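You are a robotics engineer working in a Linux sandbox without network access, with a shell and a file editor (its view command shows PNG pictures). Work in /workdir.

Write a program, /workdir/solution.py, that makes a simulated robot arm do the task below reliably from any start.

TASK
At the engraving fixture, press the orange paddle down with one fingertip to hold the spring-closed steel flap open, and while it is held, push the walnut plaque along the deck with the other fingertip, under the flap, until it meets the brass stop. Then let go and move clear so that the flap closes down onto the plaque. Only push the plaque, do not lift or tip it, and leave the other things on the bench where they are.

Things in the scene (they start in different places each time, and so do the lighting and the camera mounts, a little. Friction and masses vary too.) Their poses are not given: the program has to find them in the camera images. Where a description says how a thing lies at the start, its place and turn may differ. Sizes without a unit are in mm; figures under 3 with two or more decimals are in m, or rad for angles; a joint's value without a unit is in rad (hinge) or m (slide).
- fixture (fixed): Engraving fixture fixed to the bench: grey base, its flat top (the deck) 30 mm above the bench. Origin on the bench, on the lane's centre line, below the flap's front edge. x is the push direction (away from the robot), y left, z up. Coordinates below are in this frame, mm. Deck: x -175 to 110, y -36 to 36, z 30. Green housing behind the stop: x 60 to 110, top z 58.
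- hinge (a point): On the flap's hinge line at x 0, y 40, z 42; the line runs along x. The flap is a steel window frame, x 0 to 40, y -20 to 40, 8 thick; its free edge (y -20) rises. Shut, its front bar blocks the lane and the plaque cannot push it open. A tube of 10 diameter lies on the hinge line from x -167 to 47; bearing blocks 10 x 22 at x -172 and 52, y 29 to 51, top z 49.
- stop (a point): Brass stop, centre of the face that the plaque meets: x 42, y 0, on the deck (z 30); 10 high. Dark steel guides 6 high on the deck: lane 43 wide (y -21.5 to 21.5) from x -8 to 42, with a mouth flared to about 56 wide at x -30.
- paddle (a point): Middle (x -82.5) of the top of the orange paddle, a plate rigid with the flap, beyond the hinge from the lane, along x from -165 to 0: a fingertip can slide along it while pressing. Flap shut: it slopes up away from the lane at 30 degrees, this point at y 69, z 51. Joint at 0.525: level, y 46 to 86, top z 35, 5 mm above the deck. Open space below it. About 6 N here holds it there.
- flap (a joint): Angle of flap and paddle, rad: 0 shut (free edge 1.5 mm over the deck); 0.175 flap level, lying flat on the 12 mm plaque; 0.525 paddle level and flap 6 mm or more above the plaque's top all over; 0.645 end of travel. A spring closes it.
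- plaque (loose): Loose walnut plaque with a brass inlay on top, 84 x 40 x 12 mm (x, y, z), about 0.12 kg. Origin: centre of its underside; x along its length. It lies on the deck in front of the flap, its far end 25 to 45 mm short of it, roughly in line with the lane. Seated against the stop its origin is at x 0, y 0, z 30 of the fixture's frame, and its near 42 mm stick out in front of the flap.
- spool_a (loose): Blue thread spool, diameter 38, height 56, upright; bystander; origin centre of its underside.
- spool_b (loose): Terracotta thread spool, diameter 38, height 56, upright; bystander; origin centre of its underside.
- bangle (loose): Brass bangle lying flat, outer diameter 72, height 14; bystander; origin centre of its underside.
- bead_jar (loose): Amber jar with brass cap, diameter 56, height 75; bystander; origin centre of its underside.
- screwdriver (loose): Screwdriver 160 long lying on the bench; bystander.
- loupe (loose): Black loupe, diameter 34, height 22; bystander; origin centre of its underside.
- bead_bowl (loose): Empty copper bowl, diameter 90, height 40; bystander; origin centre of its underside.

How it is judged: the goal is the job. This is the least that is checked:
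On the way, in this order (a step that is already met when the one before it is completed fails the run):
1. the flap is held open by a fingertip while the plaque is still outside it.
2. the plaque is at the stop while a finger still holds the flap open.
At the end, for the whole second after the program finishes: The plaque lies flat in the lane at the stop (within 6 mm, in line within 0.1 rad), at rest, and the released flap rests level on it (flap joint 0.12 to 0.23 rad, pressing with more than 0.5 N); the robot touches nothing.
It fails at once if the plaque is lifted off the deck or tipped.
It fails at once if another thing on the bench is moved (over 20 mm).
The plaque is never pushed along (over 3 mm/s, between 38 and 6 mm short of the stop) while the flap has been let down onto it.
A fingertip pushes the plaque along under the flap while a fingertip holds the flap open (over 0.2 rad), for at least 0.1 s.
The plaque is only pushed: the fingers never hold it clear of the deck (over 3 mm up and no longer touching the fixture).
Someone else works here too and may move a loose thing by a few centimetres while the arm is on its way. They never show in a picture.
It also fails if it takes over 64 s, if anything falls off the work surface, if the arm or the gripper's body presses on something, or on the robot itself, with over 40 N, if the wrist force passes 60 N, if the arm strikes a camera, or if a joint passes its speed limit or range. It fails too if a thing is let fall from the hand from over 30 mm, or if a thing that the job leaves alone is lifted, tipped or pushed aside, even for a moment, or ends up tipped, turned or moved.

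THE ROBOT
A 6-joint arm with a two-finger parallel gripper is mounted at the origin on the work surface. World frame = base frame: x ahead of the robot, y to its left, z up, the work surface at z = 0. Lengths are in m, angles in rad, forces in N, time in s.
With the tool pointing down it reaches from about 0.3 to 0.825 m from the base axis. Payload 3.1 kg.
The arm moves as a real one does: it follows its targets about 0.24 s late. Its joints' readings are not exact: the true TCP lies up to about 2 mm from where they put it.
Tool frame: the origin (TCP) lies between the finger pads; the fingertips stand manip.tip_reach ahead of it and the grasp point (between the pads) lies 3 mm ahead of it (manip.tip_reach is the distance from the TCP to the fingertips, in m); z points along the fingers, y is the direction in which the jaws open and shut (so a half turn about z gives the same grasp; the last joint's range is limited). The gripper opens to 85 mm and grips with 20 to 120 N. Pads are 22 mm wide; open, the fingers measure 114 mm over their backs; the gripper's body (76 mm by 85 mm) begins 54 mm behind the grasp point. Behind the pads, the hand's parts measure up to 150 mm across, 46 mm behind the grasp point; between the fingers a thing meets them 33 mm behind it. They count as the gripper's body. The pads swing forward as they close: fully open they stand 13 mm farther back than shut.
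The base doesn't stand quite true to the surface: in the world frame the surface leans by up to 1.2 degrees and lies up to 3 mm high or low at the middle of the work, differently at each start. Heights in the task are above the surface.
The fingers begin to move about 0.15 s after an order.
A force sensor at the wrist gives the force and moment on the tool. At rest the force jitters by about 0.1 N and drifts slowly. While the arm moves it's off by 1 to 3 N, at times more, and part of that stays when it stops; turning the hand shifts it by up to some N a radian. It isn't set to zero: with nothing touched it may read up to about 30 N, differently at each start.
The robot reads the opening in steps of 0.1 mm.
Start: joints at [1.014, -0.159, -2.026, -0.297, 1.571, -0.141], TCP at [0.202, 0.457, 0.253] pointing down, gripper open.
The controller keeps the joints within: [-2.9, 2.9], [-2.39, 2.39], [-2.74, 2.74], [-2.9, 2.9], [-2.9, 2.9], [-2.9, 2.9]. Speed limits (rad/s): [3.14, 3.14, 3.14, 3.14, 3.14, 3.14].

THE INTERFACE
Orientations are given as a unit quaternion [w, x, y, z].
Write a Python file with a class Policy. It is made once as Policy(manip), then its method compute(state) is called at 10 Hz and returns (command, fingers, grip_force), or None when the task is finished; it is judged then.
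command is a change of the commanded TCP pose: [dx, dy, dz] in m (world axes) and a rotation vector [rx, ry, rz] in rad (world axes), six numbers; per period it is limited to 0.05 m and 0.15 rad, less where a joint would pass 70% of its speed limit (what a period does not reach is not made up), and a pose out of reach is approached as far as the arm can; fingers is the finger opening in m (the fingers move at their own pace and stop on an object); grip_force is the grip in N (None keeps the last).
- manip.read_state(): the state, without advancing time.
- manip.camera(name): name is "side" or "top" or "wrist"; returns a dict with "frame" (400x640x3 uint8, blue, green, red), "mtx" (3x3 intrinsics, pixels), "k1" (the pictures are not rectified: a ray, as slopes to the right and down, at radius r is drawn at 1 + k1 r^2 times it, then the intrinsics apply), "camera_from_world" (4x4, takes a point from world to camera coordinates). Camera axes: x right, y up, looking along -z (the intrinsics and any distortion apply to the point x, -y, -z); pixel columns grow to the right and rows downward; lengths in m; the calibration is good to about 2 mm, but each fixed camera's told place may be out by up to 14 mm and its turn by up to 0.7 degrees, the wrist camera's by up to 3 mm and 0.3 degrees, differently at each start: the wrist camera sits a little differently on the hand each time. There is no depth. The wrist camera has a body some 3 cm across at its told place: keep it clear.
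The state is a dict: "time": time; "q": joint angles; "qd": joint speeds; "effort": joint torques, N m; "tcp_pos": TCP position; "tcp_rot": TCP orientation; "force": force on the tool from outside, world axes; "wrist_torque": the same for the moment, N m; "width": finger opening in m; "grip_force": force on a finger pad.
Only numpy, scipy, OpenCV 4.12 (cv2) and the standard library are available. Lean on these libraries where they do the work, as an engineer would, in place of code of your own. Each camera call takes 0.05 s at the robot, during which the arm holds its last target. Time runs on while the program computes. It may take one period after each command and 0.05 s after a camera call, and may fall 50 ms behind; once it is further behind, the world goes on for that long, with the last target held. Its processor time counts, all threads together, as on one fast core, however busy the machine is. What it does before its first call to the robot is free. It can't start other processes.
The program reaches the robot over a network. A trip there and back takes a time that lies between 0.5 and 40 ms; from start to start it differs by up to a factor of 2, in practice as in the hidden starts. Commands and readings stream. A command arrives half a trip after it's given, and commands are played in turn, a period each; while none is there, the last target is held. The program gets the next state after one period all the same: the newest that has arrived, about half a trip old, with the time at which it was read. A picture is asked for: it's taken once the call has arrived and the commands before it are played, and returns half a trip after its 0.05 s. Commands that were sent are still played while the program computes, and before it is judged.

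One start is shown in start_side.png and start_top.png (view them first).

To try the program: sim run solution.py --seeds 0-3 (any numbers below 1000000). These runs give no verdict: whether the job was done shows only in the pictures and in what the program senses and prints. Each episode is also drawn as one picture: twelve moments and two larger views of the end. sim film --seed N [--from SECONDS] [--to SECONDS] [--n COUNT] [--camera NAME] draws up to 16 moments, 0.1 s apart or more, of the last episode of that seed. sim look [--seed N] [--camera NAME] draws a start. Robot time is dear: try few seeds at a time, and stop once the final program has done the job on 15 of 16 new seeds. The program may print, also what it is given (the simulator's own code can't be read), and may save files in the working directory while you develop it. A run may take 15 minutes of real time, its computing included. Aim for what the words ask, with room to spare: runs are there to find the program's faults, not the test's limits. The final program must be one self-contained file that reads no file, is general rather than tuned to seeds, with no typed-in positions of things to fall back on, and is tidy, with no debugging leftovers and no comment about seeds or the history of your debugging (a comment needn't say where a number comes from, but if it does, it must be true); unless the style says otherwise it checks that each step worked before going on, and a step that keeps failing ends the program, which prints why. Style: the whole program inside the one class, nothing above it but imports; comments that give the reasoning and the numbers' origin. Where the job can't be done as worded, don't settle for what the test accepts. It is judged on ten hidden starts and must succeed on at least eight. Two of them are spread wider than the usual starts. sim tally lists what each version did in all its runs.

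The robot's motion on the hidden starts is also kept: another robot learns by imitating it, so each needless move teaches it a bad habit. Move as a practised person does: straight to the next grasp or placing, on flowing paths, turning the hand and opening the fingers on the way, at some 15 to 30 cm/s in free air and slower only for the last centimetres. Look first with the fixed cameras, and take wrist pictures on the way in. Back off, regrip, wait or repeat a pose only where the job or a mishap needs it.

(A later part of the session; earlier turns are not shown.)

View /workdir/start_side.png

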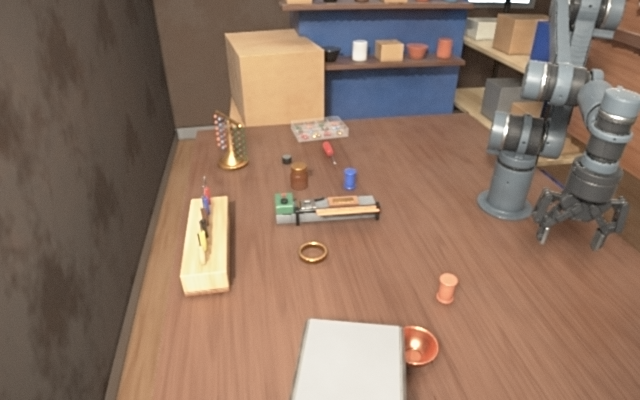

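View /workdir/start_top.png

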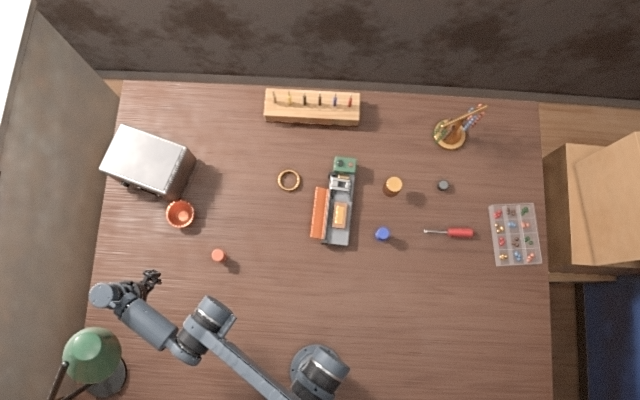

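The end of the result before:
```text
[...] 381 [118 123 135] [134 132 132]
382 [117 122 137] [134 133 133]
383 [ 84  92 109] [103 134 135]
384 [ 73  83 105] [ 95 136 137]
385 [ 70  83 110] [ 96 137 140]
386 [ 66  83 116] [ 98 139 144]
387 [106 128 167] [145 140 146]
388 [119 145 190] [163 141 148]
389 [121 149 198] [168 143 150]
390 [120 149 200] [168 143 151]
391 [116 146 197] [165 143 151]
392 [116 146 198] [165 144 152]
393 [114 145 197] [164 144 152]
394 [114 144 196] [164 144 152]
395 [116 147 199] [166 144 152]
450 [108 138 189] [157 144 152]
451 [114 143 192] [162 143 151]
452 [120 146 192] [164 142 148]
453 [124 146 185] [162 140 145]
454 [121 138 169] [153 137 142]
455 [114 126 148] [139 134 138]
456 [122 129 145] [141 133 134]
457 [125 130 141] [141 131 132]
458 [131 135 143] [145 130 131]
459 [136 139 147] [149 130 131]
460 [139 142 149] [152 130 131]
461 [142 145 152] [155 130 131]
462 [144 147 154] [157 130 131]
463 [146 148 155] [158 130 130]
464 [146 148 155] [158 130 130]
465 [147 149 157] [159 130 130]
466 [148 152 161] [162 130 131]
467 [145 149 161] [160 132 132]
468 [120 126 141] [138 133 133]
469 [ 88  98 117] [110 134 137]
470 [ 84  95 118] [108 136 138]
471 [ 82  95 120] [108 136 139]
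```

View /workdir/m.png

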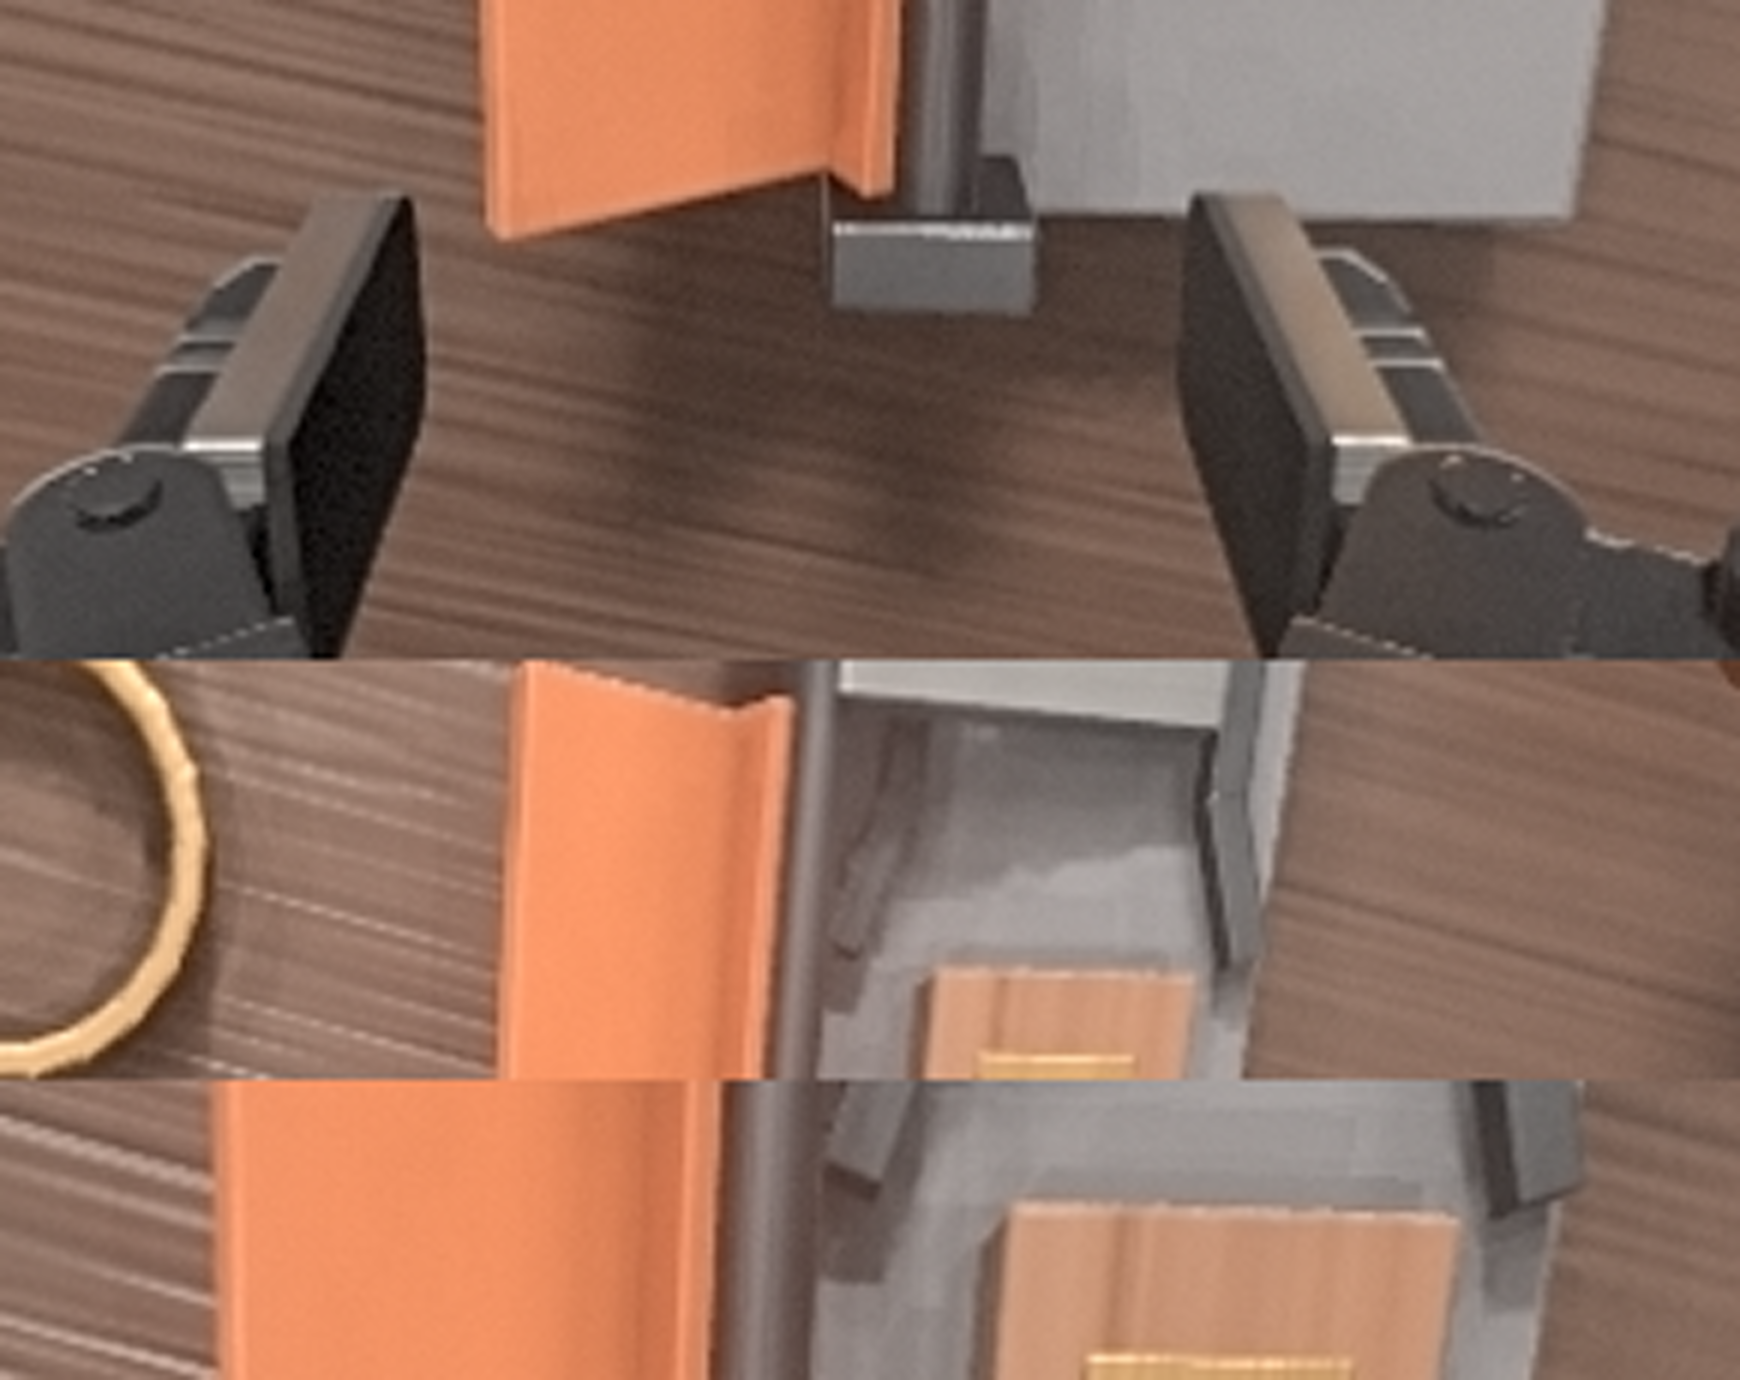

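```bash
cd /workdir; cat > dev/cal.py <<'E'
import cv2,numpy as np,pickle,sys
from scipy.optimize import least_squares
from scipy.spatial.transform import Rotation as R
L=pickle.load(open('dev/ex_48.pkl','rb'))[3:7]
def proj(c,P,e=np.zeros(3)):
    T=c['camera_from_world'];p=P@T[:3,:3].T+T[:3,3]-e
    n=np.stack([p[...,0],-p[...,1]],-1)/-p[...,2:]
    n=n*(1+c['k1']*(n**2).sum(-1,keepdims=True))
    return n*np.diag(c['mtx'])[:2]+c['mtx'][:2,2]
def pad(x,u,v,a=0):
    t=.525-a;return [x,40+u*np.cos(t)-v*np.sin(t),42+u*np.sin(t)+v*np.cos(t)]
def edges(g):
    E=[(pad(-3,46,g[0]),pad(-162,46,g[0]),2,30),(pad(-165,44,-7),pad(-165,14,-7),2,8),(pad(0,12,-7),pad(0,44,-7),2,8),
    (pad(-162,g[1],g[2]),pad(-3,g[1],g[2]),2,30),([-172,-36,30],[-40,-36,30],0,30),([-175,24,30],[-175,-33,30],0,12)]
    P=[];D=[];C=[];I=[]
    for i,(a,b,ch,n) in enumerate(E):
        P.append(np.linspace(a,b,n));D+= [np.subtract(b,a)/np.linalg.norm(np.subtract(b,a))]*n;C+=[ch]*n;I+=[i]*n
    return np.vstack(P)*1e-3,np.array(D)*1e-3,np.array(C),np.array(I)
def W(x,P): return R.from_euler('xyz',x[3:6]).apply(P)+x[:3]
def meas(c,uv,uv2,C,r):
    t=uv2-uv;t/=np.linalg.norm(t,axis=1)[:,None];n=np.c_[t[:,1],-t[:,0]]
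    o=np.arange(-r,r+.01,.5);m=(uv[:,None]+o[:,None]*n[:,None]).astype('f4')
    pr=cv2.remap(cv2.GaussianBlur(c['frame'].astype('f4'),(0,0),.7),m,None,cv2.INTER_CUBIC)[np.arange(len(uv)),:,C]
    g=np.gradient(pr,.5,axis=1);k=g[:,1:-1].argmax(1)+1;i=np.arange(len(k))
    a,b,cc=g[i,k-1],g[i,k],g[i,k+1];d=o[k]+.25*np.clip((a-cc)/(a-2*b+cc-1e-6),-1,1)
    ok=(b>4)&(uv[:,1]>r+1)&(uv[:,1]<399-r)
    return uv+d[:,None]*n,n,ok
x=np.array([.53,-.0049,0,0,0,.24,-10,3,0]);
# init from hand-picked corners
pts=np.array([pad(-165,46,-7),pad(0,46,-7),[-175,-36,30]])*1e-3;px=np.array([[510,291],[521,1],[671,297]])/1.5
s=least_squares(lambda q:(proj(L[0][1],W([q[0],q[1],0,0,0,q[2]],pts))-px).ravel(),[.53,0,.24]);print(s.x,s.fun);x[[0,1,5]]=s.x
for r in (7,4,3,3):
    P,D,C,I=edges(x[6:]);M=[]
    for _,c,st in L:
        uv=proj(c,W(x,P));q,n,ok=meas(c,uv,proj(c,W(x,P+D)),C,r);ok&=uv[:,1]<248;M.append((q,n,ok))
    def res(x):
        P=W(x,edges(x[6:])[0]);return [((proj(l[1],P)-q)*n).sum(1) for l,(q,n,ok) in zip(L,M)]
    s=least_squares(lambda x:np.concatenate([a[m[2]] for a,m in zip(res(x),M)]),x,loss='soft_l1',f_scale=.3,x_scale='jac');x=s.x
    print(x.round(4),np.std(s.fun))
for a,m in zip(res(x),M): print([(round(np.median(a[m[2]&(I==i)]),2),int((m[2]&(I==i)).sum())) if (m[2]&(I==i)).any() else None for i in range(6)])
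# fingers
def fing(w,z):
    P=[];D=[]
    for s in (1,-1):
        for a,b in (([8,s*w/2,z],[-9,s*w/2,z]),([-11,s*w/2,z-3],[-11,s*w/2,z-30])):
            d=np.subtract(b,a)*-s;P.append(np.linspace(a,b,12));D+=[d/np.linalg.norm(d)]*12
    return np.vstack(P)*1e-3,np.array(D)*1e-3
for _,c,st in L:
    Rt=R.from_quat(st['tcp_rot'],scalar_first=True);P,D=fing(64.056,15.9);P=Rt.apply(P)+st['tcp_pos'];D=Rt.apply(D);e=np.zeros(3)
    for r in (8,4,3):
        q,n,ok=meas(c,proj(c,P,e),proj(c,P-D,e),np.full(len(P),2),r)
        s=least_squares(lambda e:((proj(c,P,e)-q)*n).sum(1)[ok],e,loss='soft_l1',f_scale=.3,x_scale='jac');e=s.x
    print('e world',(c['camera_from_world'][:3,:3].T@e*1e3).round(2),ok.sum(),np.std(s.fun),[s.fun[i*12:i*12+12].mean().round(2) for i in range(4)])
im=cv2.resize(c['frame'],None,fx=3,fy=3,interpolation=cv2.INTER_CUBIC)
for u in np.vstack([proj(c,P,e),proj(c,W(x,edges(x[6:])[0]))]): cv2.circle(im,tuple(((u+.5)*3-.5).round().astype(int).tolist()),1,(0,255,0),-1)
cv2.imwrite('m.png',im[:,500:1500])
E
python3 dev/cal.py
```

View /workdir/m.png

```text
[ 0.54479333 -0.02336945  0.21178978] [-0.47517584  0.49509584 -0.11235421 -0.54871253  0.67418667  0.40474215]
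[ 5.45100e-01 -2.34000e-02 -2.80000e-03  1.85000e-02  1.41000e-02
  2.05400e-01 -1.16185e+01  4.00990e+00 -1.45680e+00] 0.305247042855724
[ 5.45000e-01 -2.34000e-02 -2.70000e-03  1.52000e-02  1.26000e-02
  2.05600e-01 -1.12787e+01  3.99130e+00 -1.24300e+00] 0.31542345483561807
[ 5.45000e-01 -2.34000e-02 -2.60000e-03  1.40000e-02  1.18000e-02
  2.05700e-01 -1.11572e+01  3.93960e+00 -1.24390e+00] 0.31212590568786946
[ 5.45000e-01 -2.34000e-02 -2.60000e-03  1.42000e-02  1.21000e-02
  2.05700e-01 -1.11762e+01  3.96760e+00 -1.22000e+00] 0.31394455256521553
[(np.float64(0.01), 30), (np.float64(0.18), 8), (np.float64(-0.54), 3), (np.float64(-0.05), 30), (np.float64(-0.32), 30), (np.float64(-0.04), 12)]
[(np.float64(0.02), 28), (np.float64(-0.03), 8), None, (np.float64(-0.24), 28), (np.float64(-0.23), 30), (np.float64(-0.17), 12)]
[(np.float64(0.02), 25), (np.float64(0.08), 8), None, (np.float64(0.03), 26), (np.float64(-0.01), 30), (np.float64(-0.02), 12)]
[(np.float64(-0.02), 23), None, None, (np.float64(0.21), 25), (np.float64(0.45), 29), None]
e world [-10.42  -3.57 -10.34] 18 1.7923707006459952 [np.float64(0.25), np.float64(-0.58), np.float64(nan), np.float64(nan)]
e world [-11.64  -3.75 -10.68] 20 2.0418347107598382 [np.float64(0.18), np.float64(-0.24), np.float64(nan), np.float64(nan)]
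e world [ -9.93  -2.68 -13.56] 20 1.7225492463177476 [np.float64(0.03), np.float64(-0.33), np.float64(nan), np.float64(nan)]
e world [-11.38  -3.55 -12.22] 22 1.866995687353729 [np.float64(-0.06), np.float64(0.12), np.float64(nan), np.float64(nan)]
/workdir/dev/cal.py:53: RuntimeWarning: Mean of empty slice.
  print('e world',(c['camera_from_world'][:3,:3].T@e*1e3).round(2),ok.sum(),np.std(s.fun),[s.fun[i*12:i*12+12].mean().round(2) for i in range(4)])
numpy/_core/_methods.py:144: RuntimeWarning: invalid value encountered in scalar divide
  ret = ret.dtype.type(ret / rcount)
```

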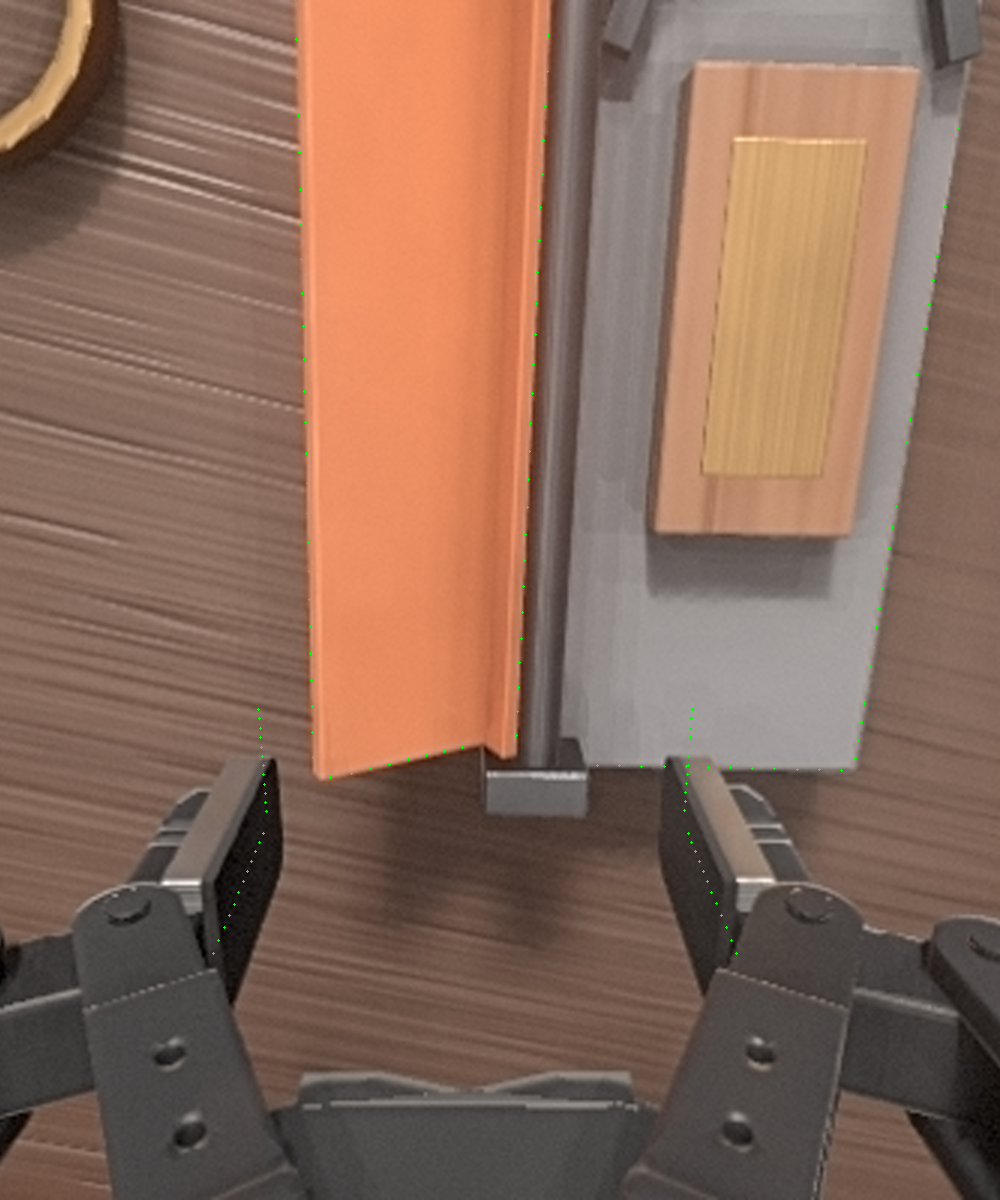

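```bash
cd /workdir; sed -i 's/proj(c,P-D,e)/proj(c,P+D,e)/; s/pad(-3,46,g\[0\]),pad(-162,46,g\[0\])/pad(-3,g[3],g[0]),pad(-162,g[3],g[0])/; s/,-10,3,0\]/,-10,3,0,46]/' dev/cal.py; python3 dev/cal.py | sed 's/np.float64//g'
```

```text
[ 0.54479333 -0.02336945  0.21178978] [-0.47517584  0.49509584 -0.11235421 -0.54871253  0.67418667  0.40474215]
[ 5.45800e-01 -2.21000e-02 -3.00000e-04  2.52000e-02  1.35000e-02
  2.05400e-01 -1.42046e+01  1.79970e+00 -3.42490e+00  4.35686e+01] 0.28914886991209937
[ 5.45700e-01 -2.22000e-02 -4.00000e-04  2.47000e-02  1.32000e-02
  2.05100e-01 -1.41668e+01  1.93370e+00 -3.27450e+00  4.36169e+01] 0.37016322199698193
[ 5.45500e-01 -2.26000e-02 -1.10000e-03  2.18000e-02  1.33000e-02
  2.05200e-01 -1.34432e+01  2.57010e+00 -2.65630e+00  4.42822e+01] 0.3761118079337267
[ 5.45300e-01 -2.30000e-02 -1.80000e-03  1.80000e-02  1.27000e-02
  2.05400e-01 -1.25077e+01  3.23590e+00 -1.96240e+00  4.50245e+01] 0.3905347884134742
[((-0.02), 29), ((0.25), 8), ((-1.68), 2), ((-0.03), 30), ((-0.36), 30), ((0.05), 12)]
[((0.05), 27), ((-0.0), 8), None, ((-0.28), 28), ((-0.17), 30), ((-0.16), 12)]
[((0.04), 25), ((0.06), 8), None, ((-0.01), 26), ((0.01), 30), ((-0.06), 12)]
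[((0.0), 23), None, None, ((0.19), 25), ((0.35), 29), None]
e world [ 3.26 -0.84  0.22] 48 0.11016297803019971 [(-0.04), (0.03), (0.04), (-0.03)]
e world [ 3.17 -0.85  0.1 ] 48 0.11785865411767342 [(-0.04), (0.03), (0.04), (-0.02)]
e world [ 3.19 -0.81  0.13] 48 0.13902259379211748 [(-0.03), (0.03), (0.04), (-0.02)]
e world [ 3.22 -0.81  0.29] 48 0.1488384100462376 [(-0.08), (0.06), (0.07), (-0.05)]
```

```bash
cd /workdir; cat > solution.py <<'E'
import cv2
import numpy as np
from scipy.optimize import least_squares
from scipy.spatial.transform import Rotation


class Policy:
    DT = 0.1
    LAG = 0.24
    HINGE = np.array([0.0, 0.040, 0.042])
    LEVEL = 0.525
    DECK_Z = 0.030
    PLAQUE = np.array([0.084, 0.040, 0.012])
    WIDTH = 0.061
    PAD_HALF = 0.011
    PAD_THICK = 0.008
    PRESS_Z = 0.036
    BLUE, RED = 0, 2

    def __init__(self, manip):
        cv2.setNumThreads(1)
        self.manip = manip
        self.steps = self.job()
        self.fixture = None
        self.seat = np.zeros(6)
        self.plaque = None
        self.sightings = []
        self.reach = manip.tip_reach - 0.0054

    def compute(self, state):
        self.state = state
        try:
            return next(self.steps, None)
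        except RuntimeError as why:
            print("Stopped:", why)
            return None

    # geometry
    @staticmethod
    def turn(pose):
        return Rotation.from_euler("xyz", pose[3:6])

    def to_world(self, points, pose=None):
        pose = self.fixture if pose is None else pose
        return self.turn(pose).apply(points) + pose[:3]

    def to_fixture(self, points):
        return self.turn(self.fixture).inv().apply(points - self.fixture[:3])

    def on_paddle(self, x, out, up, angle=0.0):
        c, s = np.cos(self.LEVEL - angle), np.sin(self.LEVEL - angle)
        return self.HINGE + [x, out * c - up * s, out * s + up * c]

    def shoot(self, name):
        shot = dict(self.manip.camera(name))
        shot["view"] = np.array(shot["camera_from_world"])
        shot["smooth"] = cv2.GaussianBlur(shot["frame"].astype(np.float32), (0, 0), 0.7)
        return shot

    @staticmethod
    def pixels(shot, points, seat):
        p = points @ cv2.Rodrigues(seat[3:])[0].T + seat[:3]
        slope = p[:, :2] * [1, -1] / -p[:, 2:]
        slope *= 1 + shot["k1"] * (slope ** 2).sum(1, keepdims=True)
        return slope * np.diag(shot["mtx"])[:2] + shot["mtx"][:2, 2]

    def project(self, shot, points, pose=None, seat=None):
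        world = self.to_world(points, pose)
        return self.pixels(shot, world @ shot["view"][:3, :3].T + shot["view"][:3, 3],
                           self.seat if seat is None else seat)

    def flatten(self, shot, xs, ys, z, pose=None):
        x, y = np.meshgrid(xs, ys)
        uv = self.project(shot, np.c_[x.ravel(), y.ravel(), np.broadcast_to(z, x.shape).ravel()], pose)
        lab = cv2.remap(cv2.cvtColor(shot["frame"], cv2.COLOR_BGR2Lab), uv.reshape(*x.shape, 2).astype(np.float32),
                        None, cv2.INTER_LINEAR, borderValue=(0, 128, 128))
        return lab.astype(np.float32) - 128, uv

    @staticmethod
    def back_project(shot, uv, z):
        slope = cv2.undistortPoints(np.float64(uv).reshape(-1, 1, 2), shot["mtx"], np.array([shot["k1"], 0, 0, 0]))[:, 0]
        eye = np.linalg.inv(shot["view"])
        rays = np.c_[slope * [1, -1], -np.ones(len(slope))] @ eye[:3, :3].T
        return (eye[:3, 3] + rays * (z - eye[2, 3]) / rays[:, 2:])[:, :2]

    def blobs(self, shot, mask, z):
        for outline in cv2.findContours(np.uint8(mask), cv2.RETR_EXTERNAL, cv2.CHAIN_APPROX_NONE)[0]:
            if cv2.contourArea(outline) > 60:
                flat = np.float32(self.back_project(shot, outline, z))
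                box = cv2.boxPoints(cv2.minAreaRect(flat * 1000)).astype(float) / 1000
                short, long = sorted((box[1] - box[0], box[2] - box[1]), key=np.linalg.norm)
                centre = box.mean(0)
                length, width = np.linalg.norm(long), np.linalg.norm(short)
                yield centre, long / length * np.sign(long @ centre), length, width

    def orange_blobs(self, shot):
        redness = cv2.cvtColor(shot["frame"], cv2.COLOR_BGR2Lab)[..., 1]
        return [blob for level in (146, 150, 154) for blob in self.blobs(shot, redness > level, 0.051)]

    def pose_from_paddle(self, centre, axis, length):
        origin = centre + axis * (0.165 - length / 2) - 0.0645 * np.array([-axis[1], axis[0]])
        return np.array([*origin, 0, 0, 0, np.arctan2(axis[1], axis[0])])

    def find_fixture(self, shot):
        redness = cv2.cvtColor(shot["frame"], cv2.COLOR_BGR2Lab)[..., 1]
        greens = [blob[0] for blob in self.blobs(shot, redness < 124, 0.058)]
        best, best_miss = None, 0.06
        for centre, axis, length, width in self.orange_blobs(shot):
            pose = self.pose_from_paddle(centre, axis, length)
            housing = self.to_world([0.085, 0, 0], pose)[:2]
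            for green in greens:
                miss = abs(length - 0.165) + abs(width - 0.042) + np.linalg.norm(green - housing)
                if miss < best_miss:
                    best, best_miss = pose, miss
        return best

    def find_paddle(self, shot):
        expected = self.to_world([-0.165, 0.0645, 0])[:2]
        heading = self.turn(self.fixture).apply([1, 0, 0])[:2]
        found = [(abs(width - 0.042), self.pose_from_paddle(centre, axis, length))
                 for centre, axis, length, width in self.orange_blobs(shot)
                 if length > 0.08 and abs(width - 0.042) < 0.012 and axis @ heading > 0.97
                 and np.linalg.norm(centre - axis * length / 2 - expected) < 0.06]
        return min(found, key=lambda f: f[0])[1] if found else None

    @staticmethod
    def sample(edges):
        points = np.vstack([np.linspace(a, b, n) for a, b, _, n in edges])
        counts = [n for *_, n in edges]
        along = np.repeat([np.subtract(b, a) / np.linalg.norm(np.subtract(b, a)) for a, b, *_ in edges], counts, 0)
        return points, points + 0.001 * along, np.repeat([e[2] for e in edges], counts)

    def fixture_edges(self, angle=0.0):
        def p(x, out, up):
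            return self.on_paddle(x, out, up, angle)
        rim = -0.011 if angle < 0.1 else -0.007
        return self.sample([
            (p(-0.003, 0.046, rim), p(-0.162, 0.046, rim), self.RED, 30),
            (p(-0.165, 0.044, -0.007), p(-0.165, 0.014, -0.007), self.RED, 10),
            (p(0, 0.014, -0.007), p(0, 0.044, -0.007), self.RED, 10),
            (p(-0.162, 0.004, -0.0012), p(-0.003, 0.004, -0.0012), self.RED, 30),
            ([-0.172, -0.036, 0.030], [-0.040, -0.036, 0.030], self.BLUE, 30),
            ([-0.175, 0.020, 0.030], [-0.175, -0.033, 0.030], self.BLUE, 14)])

    def finger_edges(self):
        y, z, x = self.WIDTH / 2, self.reach, self.PAD_HALF
        return self.sample([
            ([-0.009, y, z], [0.008, y, z], self.RED, 10),
            ([-x, y, z - 0.030], [-x, y, z - 0.003], self.RED, 10),
            ([0.008, -y, z], [-0.009, -y, z], self.RED, 10),
            ([-x, -y, z - 0.003], [-x, -y, z - 0.030], self.RED, 10)])

    def plaque_edges(self):
        x, y, z = self.PLAQUE / [2, 2, 1]
        a, b = x - 0.003, y - 0.003
        return self.sample([([-x, b, z], [-x, -b, z], self.RED, 16), ([-a, -y, z], [a, -y, z], self.RED, 24),
                            ([x, -b, z], [x, b, z], self.RED, 10), ([a, y, z], [-a, y, z], self.RED, 24)])

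    def in_view(self, shot, uv):
        tips = np.array([[self.PAD_HALF, s * self.WIDTH / 2, self.reach] for s in (-1, 1)])
        (left, row), (right, _) = self.pixels(shot, tips @ self.mount[:3, :3].T + self.mount[:3, 3], self.seat)
        u, v = uv.T
        between = (u > left + 10) & (u < right - 10) & (v < row + 50)
        return (u > 4) & (u < 635) & (v > 4) & ((v < row - 4) | between)

    @staticmethod
    def snap(shot, uv, ahead, channel, span):
        along = (ahead - uv) / np.linalg.norm(ahead - uv, axis=1, keepdims=True)
        normal = along[:, ::-1] * [1, -1]
        offsets = np.arange(-span, span + 0.1, 0.5)
        rows = np.arange(len(uv))
        scan = np.float32(uv[:, None] + offsets[:, None] * normal[:, None])
        profile = cv2.remap(shot["smooth"], scan, None, cv2.INTER_CUBIC, borderMode=cv2.BORDER_REPLICATE)[rows, :, channel]
        rise = np.gradient(profile, 0.5, axis=1)
        k = rise[:, 1:-1].argmax(1) + 1
        before, peak, after = rise[rows, k - 1], rise[rows, k], rise[rows, k + 1]
        good = (peak > 4) & (peak >= before) & (peak >= after)
        shift = offsets[k] + 0.25 * (before - after) / np.minimum(before - 2 * peak + after, -1e-3)
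        return uv + shift[:, None] * normal, normal, good

    @staticmethod
    def solve(misses, start, mean, sigma):
        def residual(step):
            x = mean + step * sigma
            miss = misses(x) / 0.5
            return np.r_[np.sign(miss) * np.sqrt(np.log1p(miss ** 2)), step]
        return mean + sigma * least_squares(residual, (start - mean) / sigma, method="lm", ftol=1e-3, max_nfev=150).x

    def fit_fixture(self, shot, spans):
        points, ahead, channel = self.fixture_edges()
        pad, pad_ahead, pad_channel = self.finger_edges()
        pad, pad_ahead = (p @ self.mount[:3, :3].T + self.mount[:3, 3] for p in (pad, pad_ahead))
        sigma = np.array([0.03, 0.03, 0.004, 0.012, 0.012, 0.1] + [0.002] * 3 + [0.003] * 3)
        x = np.r_[self.fixture, self.seat]
        mean = x * [1, 1, 0, 0, 0, 1, 0, 0, 0, 0, 0, 0]
        for span in spans:
            uv = self.project(shot, points, x[:6], x[6:])
            hit, normal, good = self.snap(shot, uv, self.project(shot, ahead, x[:6], x[6:]), channel, span)
            seen = self.in_view(shot, uv)
            good &= seen
            pad_hit, pad_normal, pad_good = self.snap(
                shot, self.pixels(shot, pad, x[6:]), self.pixels(shot, pad_ahead, x[6:]), pad_channel, span)
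            sighting = (np.repeat(shot["view"][None, :3], good.sum(), 0), points[good], pad[pad_good],
                        hit[good], pad_hit[pad_good], normal[good], pad_normal[pad_good])
            views, model, pads, *rest = (np.concatenate(part) for part in zip(*self.sightings, sighting))
            hits, normals = np.vstack(rest[:2]), np.vstack(rest[2:])

            def misses(x):
                ours = np.einsum("nij,nj->ni", views[..., :3], self.to_world(model, x[:6])) + views[..., 3]
                return ((self.pixels(shot, np.vstack([ours, pads]), x[6:]) - hits) * normals).sum(1)
            x = self.solve(misses, x, mean, sigma)
        close = good & (abs(((self.project(shot, points, x[:6], x[6:]) - hit) * normal).sum(1)) < 1.2)
        self.note("fix", x.round(4), close.sum(), seen.sum(), pad_good.sum(), np.median(abs(misses(x))).round(2))
        if close.sum() < max(50, 0.65 * seen.sum()):
            return False
        self.fixture, self.seat = x[:6], x[6:]
        self.sightings.append(sighting)
        return True

    def place_plaque(self, points, plaque):
        return self.to_world(points, np.array([*plaque[:2], self.DECK_Z, 0, 0, plaque[2]]))

    def fit_plaque(self, shot, guess=None):
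        if guess is None:
            xs, ys = np.arange(-0.175, 0, 0.001), np.arange(-0.034, 0.031, 0.001)
            lab, uv = self.flatten(shot, xs, ys, self.DECK_Z + self.PLAQUE[2])
            warm = cv2.GaussianBlur(lab[..., 2], (0, 0), 1) > 16
            warm &= self.in_view(shot, uv).reshape(warm.shape)
            warm = cv2.morphologyEx(np.uint8(warm), cv2.MORPH_OPEN, np.ones((9, 9)))
            outlines = cv2.findContours(warm, cv2.RETR_EXTERNAL, cv2.CHAIN_APPROX_SIMPLE)[0]
            if not outlines:
                return None
            box = cv2.boxPoints(cv2.minAreaRect(max(outlines, key=cv2.contourArea))) / 1000 + [xs[0], ys[0]]
            box = box[box[:, 0].argsort()]
            near, axis = box[:2].mean(0), box[2:].mean(0) - box[:2].mean(0)
            guess = np.array([*near + axis / np.linalg.norm(axis) * self.PLAQUE[0] / 2, np.arctan2(axis[1], axis[0])])
        points, ahead, channel = self.plaque_edges()
        x = guess
        for span in (8, 4, 2.5):
            uv = self.project(shot, self.place_plaque(points, x))
            hit, normal, good = self.snap(shot, uv, self.project(shot, self.place_plaque(ahead, x)), channel, span)
            seen = self.in_view(shot, uv) & (self.place_plaque(points, x)[:, 0] < -0.003)
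            good &= seen

            def misses(x):
                return ((self.project(shot, self.place_plaque(points, x)) - hit) * normal).sum(1)
            x = self.solve(lambda x: misses(x)[good], x, guess, np.array([0.01, 0.01, 0.2]))
        close = good & (abs(misses(x)) < 1.2)
        self.note("plaque", guess.round(4), x.round(4), close.sum(), seen.sum(), close[:16].sum())
        return x if close.sum() > 0.6 * seen.sum() and close[:16].sum() >= 5 else None

    def fit_flap(self, shot, guess):
        x = np.array([guess, 0, 0])
        for span in (8, 4, 2.5):
            points, ahead, channel = self.fixture_edges(x[0])
            uv = self.project(shot, points + [*x[1:], 0])
            hit, normal, good = self.snap(shot, uv, self.project(shot, ahead + [*x[1:], 0]), channel, span)
            good &= self.in_view(shot, uv)

            def misses(x):
                return ((self.project(shot, self.fixture_edges(x[0])[0] + [*x[1:], 0]) - hit) * normal).sum(1)
            x = self.solve(lambda x: misses(x)[good], x, np.array([guess, 0, 0]), np.array([0.2, 0.001, 0.001]))
        self.note("flap", x.round(4), (good & (abs(misses(x)) < 1.2)).sum(), good.sum())
        return x[0]

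    def note(self, *a):
        print("%.2f" % self.state["time"], *a)

    # motion
    def hand_pose(self, tip):
        """World TCP pose that puts the pushing fingertip at tip (fixture frame)."""
        tcp = np.add(tip, [0, (self.WIDTH + self.PAD_THICK) / 2, self.reach])
        return self.to_world(tcp), self.turn(self.fixture) * Rotation.from_euler("x", np.pi)

    def tip(self):
        return self.to_fixture(self.state["tcp_pos"]) - [0, (self.WIDTH + self.PAD_THICK) / 2, self.reach]

    def force(self):
        return self.turn(self.fixture).inv().apply(self.state["force"])

    def send(self, pos, rot):
        step = np.r_[pos - self.pos, (rot * self.rot.inv()).as_rotvec()]
        self.pos, self.rot = pos, rot
        return step, self.WIDTH, 120

    def line(self, start, end, duration):
        n = round(duration / self.DT)
        for u in np.arange(1, n + 1) / n:
            yield self.send(*self.hand_pose(start + (np.array(end) - start) * u * u * (3 - 2 * u)))

    def hold(self, duration):
        for _ in range(round(duration / self.DT)):
            yield self.send(self.pos, self.rot)

    def landing(self):
        if self.plaque is None:
            return np.array([-0.138, 0, self.PRESS_Z])
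        near = self.place_plaque([-self.PLAQUE[0] / 2, 0, 0], self.plaque)
        return np.array([near[0] - self.PAD_HALF - 0.006, near[1], self.PRESS_Z])

    def survey(self, shot):
        coarse = self.fixture
        if not self.sightings:
            pose = self.find_paddle(shot)
            self.note("paddle", pose)
            if pose is None:
                return
            self.fixture = pose
        if self.fit_fixture(shot, (4, 2.5) if self.sightings else (9, 4, 2.5)):
            plaque = self.fit_plaque(shot)
            self.plaque = plaque if plaque is not None else self.plaque
        else:
            self.fixture = coarse

    def approach(self):
        start, start_rot = self.pos, self.rot
        goal, goal_rot = self.hand_pose(self.landing() + [0, 0, 0.03])
        looks = [0.22, 0.15, 0.09, 0.04]
        u, speed = 0.0, 0.0
        while u < 1:
            want, want_rot = self.hand_pose(self.landing() + [0, 0, 0.03])
            goal = goal + 0.4 * (want - goal)
            goal_rot = Rotation.from_rotvec(0.4 * (want_rot * goal_rot.inv()).as_rotvec()) * goal_rot
            s = np.linspace(u, 1, 50)[:, None]
            ctrl = [start, np.r_[goal[:2], start[2]], goal + [0, 0, 0.10], goal]
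            path = sum(k * (1 - s) ** (3 - i) * s ** i * c for i, (k, c) in enumerate(zip((1, 3, 3, 1), ctrl)))
            run = np.r_[0, np.linalg.norm(np.diff(path, axis=0), axis=1).cumsum()]
            speed = min(0.28, speed + 0.06, 0.04 + 1.4 * run[-1])
            u, *pos = (np.interp(speed * self.DT, run, v) for v in np.c_[s, path].T)
            w = min(1, u / 0.7)
            yield self.send(np.array(pos), Rotation.from_rotvec((goal_rot * start_rot.inv()).as_rotvec() * w * w * (3 - 2 * w)) * start_rot)
            if looks and np.linalg.norm(self.state["tcp_pos"] - goal) < looks[0]:
                looks.pop(0)
                self.survey(self.shoot("wrist"))

    def job(self):
        self.fixture = self.find_fixture(self.shoot("top"))
        self.note("top", self.fixture)
        if self.fixture is None:
            raise RuntimeError("no fixture")
        hand = np.eye(4)
        hand[:3, :3] = Rotation.from_quat(self.state["tcp_rot"], scalar_first=True).as_matrix()
        hand[:3, 3] = self.state["tcp_pos"]
        self.mount = self.shoot("wrist")["view"] @ hand
        self.pos, self.rot = hand[:3, 3], Rotation.from_matrix(hand[:3, :3])
        self.pos = np.array([0.202, 0.457, 0.253])
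        self.rot = Rotation.from_euler("zx", [-1.155, np.pi])
        yield from self.approach()
        a = self.landing()
        yield from self.line(a + [0, 0, 0.03], a, 1.0)
        yield from self.hold(0.4)
        shot = self.shoot("wrist")
        self.note("tip", self.tip(), a)
        self.fit_flap(shot, 0.49)
        self.fit_plaque(shot)
        b = np.array([-0.056, 0, self.PRESS_Z])
        yield from self.line(a, b, 2.0)
        c = b + [0.005, 0, 0]
        yield from self.line(b, c, 1.0)
        yield from self.hold(0.4)
        shot = self.shoot("wrist")
        self.note("tip", self.tip(), c)
        self.fit_flap(shot, 0.49)
        self.fit_plaque(shot, np.zeros(3))
        d = c - [0.006, 0, 0]
        yield from self.line(c, d, 0.4)
        yield from self.line(d, d + [0, 0, 0.06], 1.5)
        yield from self.hold(0.4)
        shot = self.shoot("wrist")
        self.fit_flap(shot, 0.175)
        self.fit_plaque(shot, np.zeros(3))
E
cat > dev/wrap.py <<'E'


import pickle, time as _t, os
_Base = Policy
class Policy(_Base):
    def __init__(s, m):
        super().__init__(m); s._log=[]; s._shots=[]
    def note(s,*a):
        with np.printoptions(suppress=True,linewidth=200,precision=4): print("%.2f" % s.state["time"], *a)
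    def shoot(s,n):
        sh=super().shoot(n)
        s._shots.append((n,{k:sh[k] for k in ('frame','mtx','k1','camera_from_world')},s.manip.read_state(),len(s._log))); return sh
    def compute(s,st):
        t=_t.process_time(); r=super().compute(st); t=_t.process_time()-t
        s._log.append(dict(st=st,cmd=r,cpu=t,pos=getattr(s,'pos',None),fix=s.fixture,plq=s.plaque,seat=s.seat,tip=s.tip() if s.fixture is not None else None,f=s.force() if s.fixture is not None else None))
        if r is None:
            n=len(os.listdir('/workdir/dev/logs')); f='/workdir/dev/logs/%03d.pkl'%n
            pickle.dump((s._log,s._shots),open(f,'wb')); print(f,'max cpu %.3f'%max(l['cpu'] for l in s._log))
        return r
E
mkdir -p dev/logs; cat > dev/go.sh <<'E'
cd /workdir; cat solution.py dev/wrap.py > dev/t.py; sim run dev/t.py --seeds $1
E
python3 - <<'E'
import pickle,numpy as np,time
from scipy.spatial.transform import Rotation
np.set_printoptions(suppress=True,linewidth=200)
from solution import Policy
L=pickle.load(open('dev/ex_48.pkl','rb'))
class M:
    tip_reach=.022
    def camera(s,n): return L[s.i][1]
m=M();p=Policy(m);p.state=L[0][2];p.WIDTH=.064;p.reach=.0159
m.i=0;p.fixture=p.find_fixture(p.shoot(''));print(p.fixture)
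h=np.eye(4);h[:3,:3]=Rotation.from_quat(L[2][2]['tcp_rot'],scalar_first=True).as_matrix();h[:3,3]=L[2][2]['tcp_pos']
print(Rotation.from_matrix(h[:3,:3]).as_matrix(),Rotation.from_euler("zx", [-1.155, np.pi]).as_matrix())
p.mount=L[2][1]['camera_from_world']@h
for m.i in range(3,7):
    t=time.process_time();p.survey(p.shoot(''));print(time.process_time()-t)
p.fit_flap(p.shoot(''),0)
E
```

```text
[ 0.53293599 -0.00401535  0.          0.          0.          0.21027292]
[[ 0.39968715  0.91659216 -0.01044   ]
 [ 0.91655208 -0.39978567 -0.01018393]
 [-0.01350828 -0.00549842 -0.99989364]] [[ 0.40391853  0.91479496  0.        ]
 [ 0.91479496 -0.40391853 -0.        ]
 [-0.          0.         -1.        ]]
0.07 paddle [ 0.54259696 -0.02345292  0.          0.          0.          0.20630167]
0.07 fix [ 0.5483 -0.0244 -0.0021  0.0129  0.0044  0.2073 -0.0014 -0.0025 -0.0009 -0.0011  0.0016  0.0003] 115 118 40 0.09
0.07 plaque [-0.074  -0.0005  0.    ] [-0.0749 -0.0016  0.0048] 73 74 16
0.05490544900000005
0.07 fix [ 0.5485 -0.0241 -0.0021  0.0135  0.0051  0.2063 -0.0015 -0.0024 -0.0009 -0.0023  0.0005 -0.    ] 110 110 40 0.09
0.07 plaque [-0.074  -0.0015  0.    ] [-0.0749 -0.0017  0.0024] 74 74 16
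0.03368103099999997
0.07 fix [ 0.5484 -0.0241 -0.0021  0.0148  0.0098  0.207  -0.0012 -0.0025 -0.0009 -0.0011  0.0023 -0.0007] 105 105 40 0.1
0.07 plaque [-0.074  -0.0015  0.    ] [-0.0751 -0.0017  0.004 ] 74 74 16
0.033656428000000016
0.07 fix [ 0.5486 -0.024  -0.0017  0.0169  0.012   0.2075 -0.001  -0.0025 -0.0009 -0.0009  0.0036 -0.0011] 85 89 40 0.11
0.07 plaque [-0.075  -0.0015  0.    ] [-0.0754 -0.0016  0.0032] 74 74 16
0.037695272999999974
0.07 flap [ 0.0184 -0.0003 -0.0001] 89 89
```

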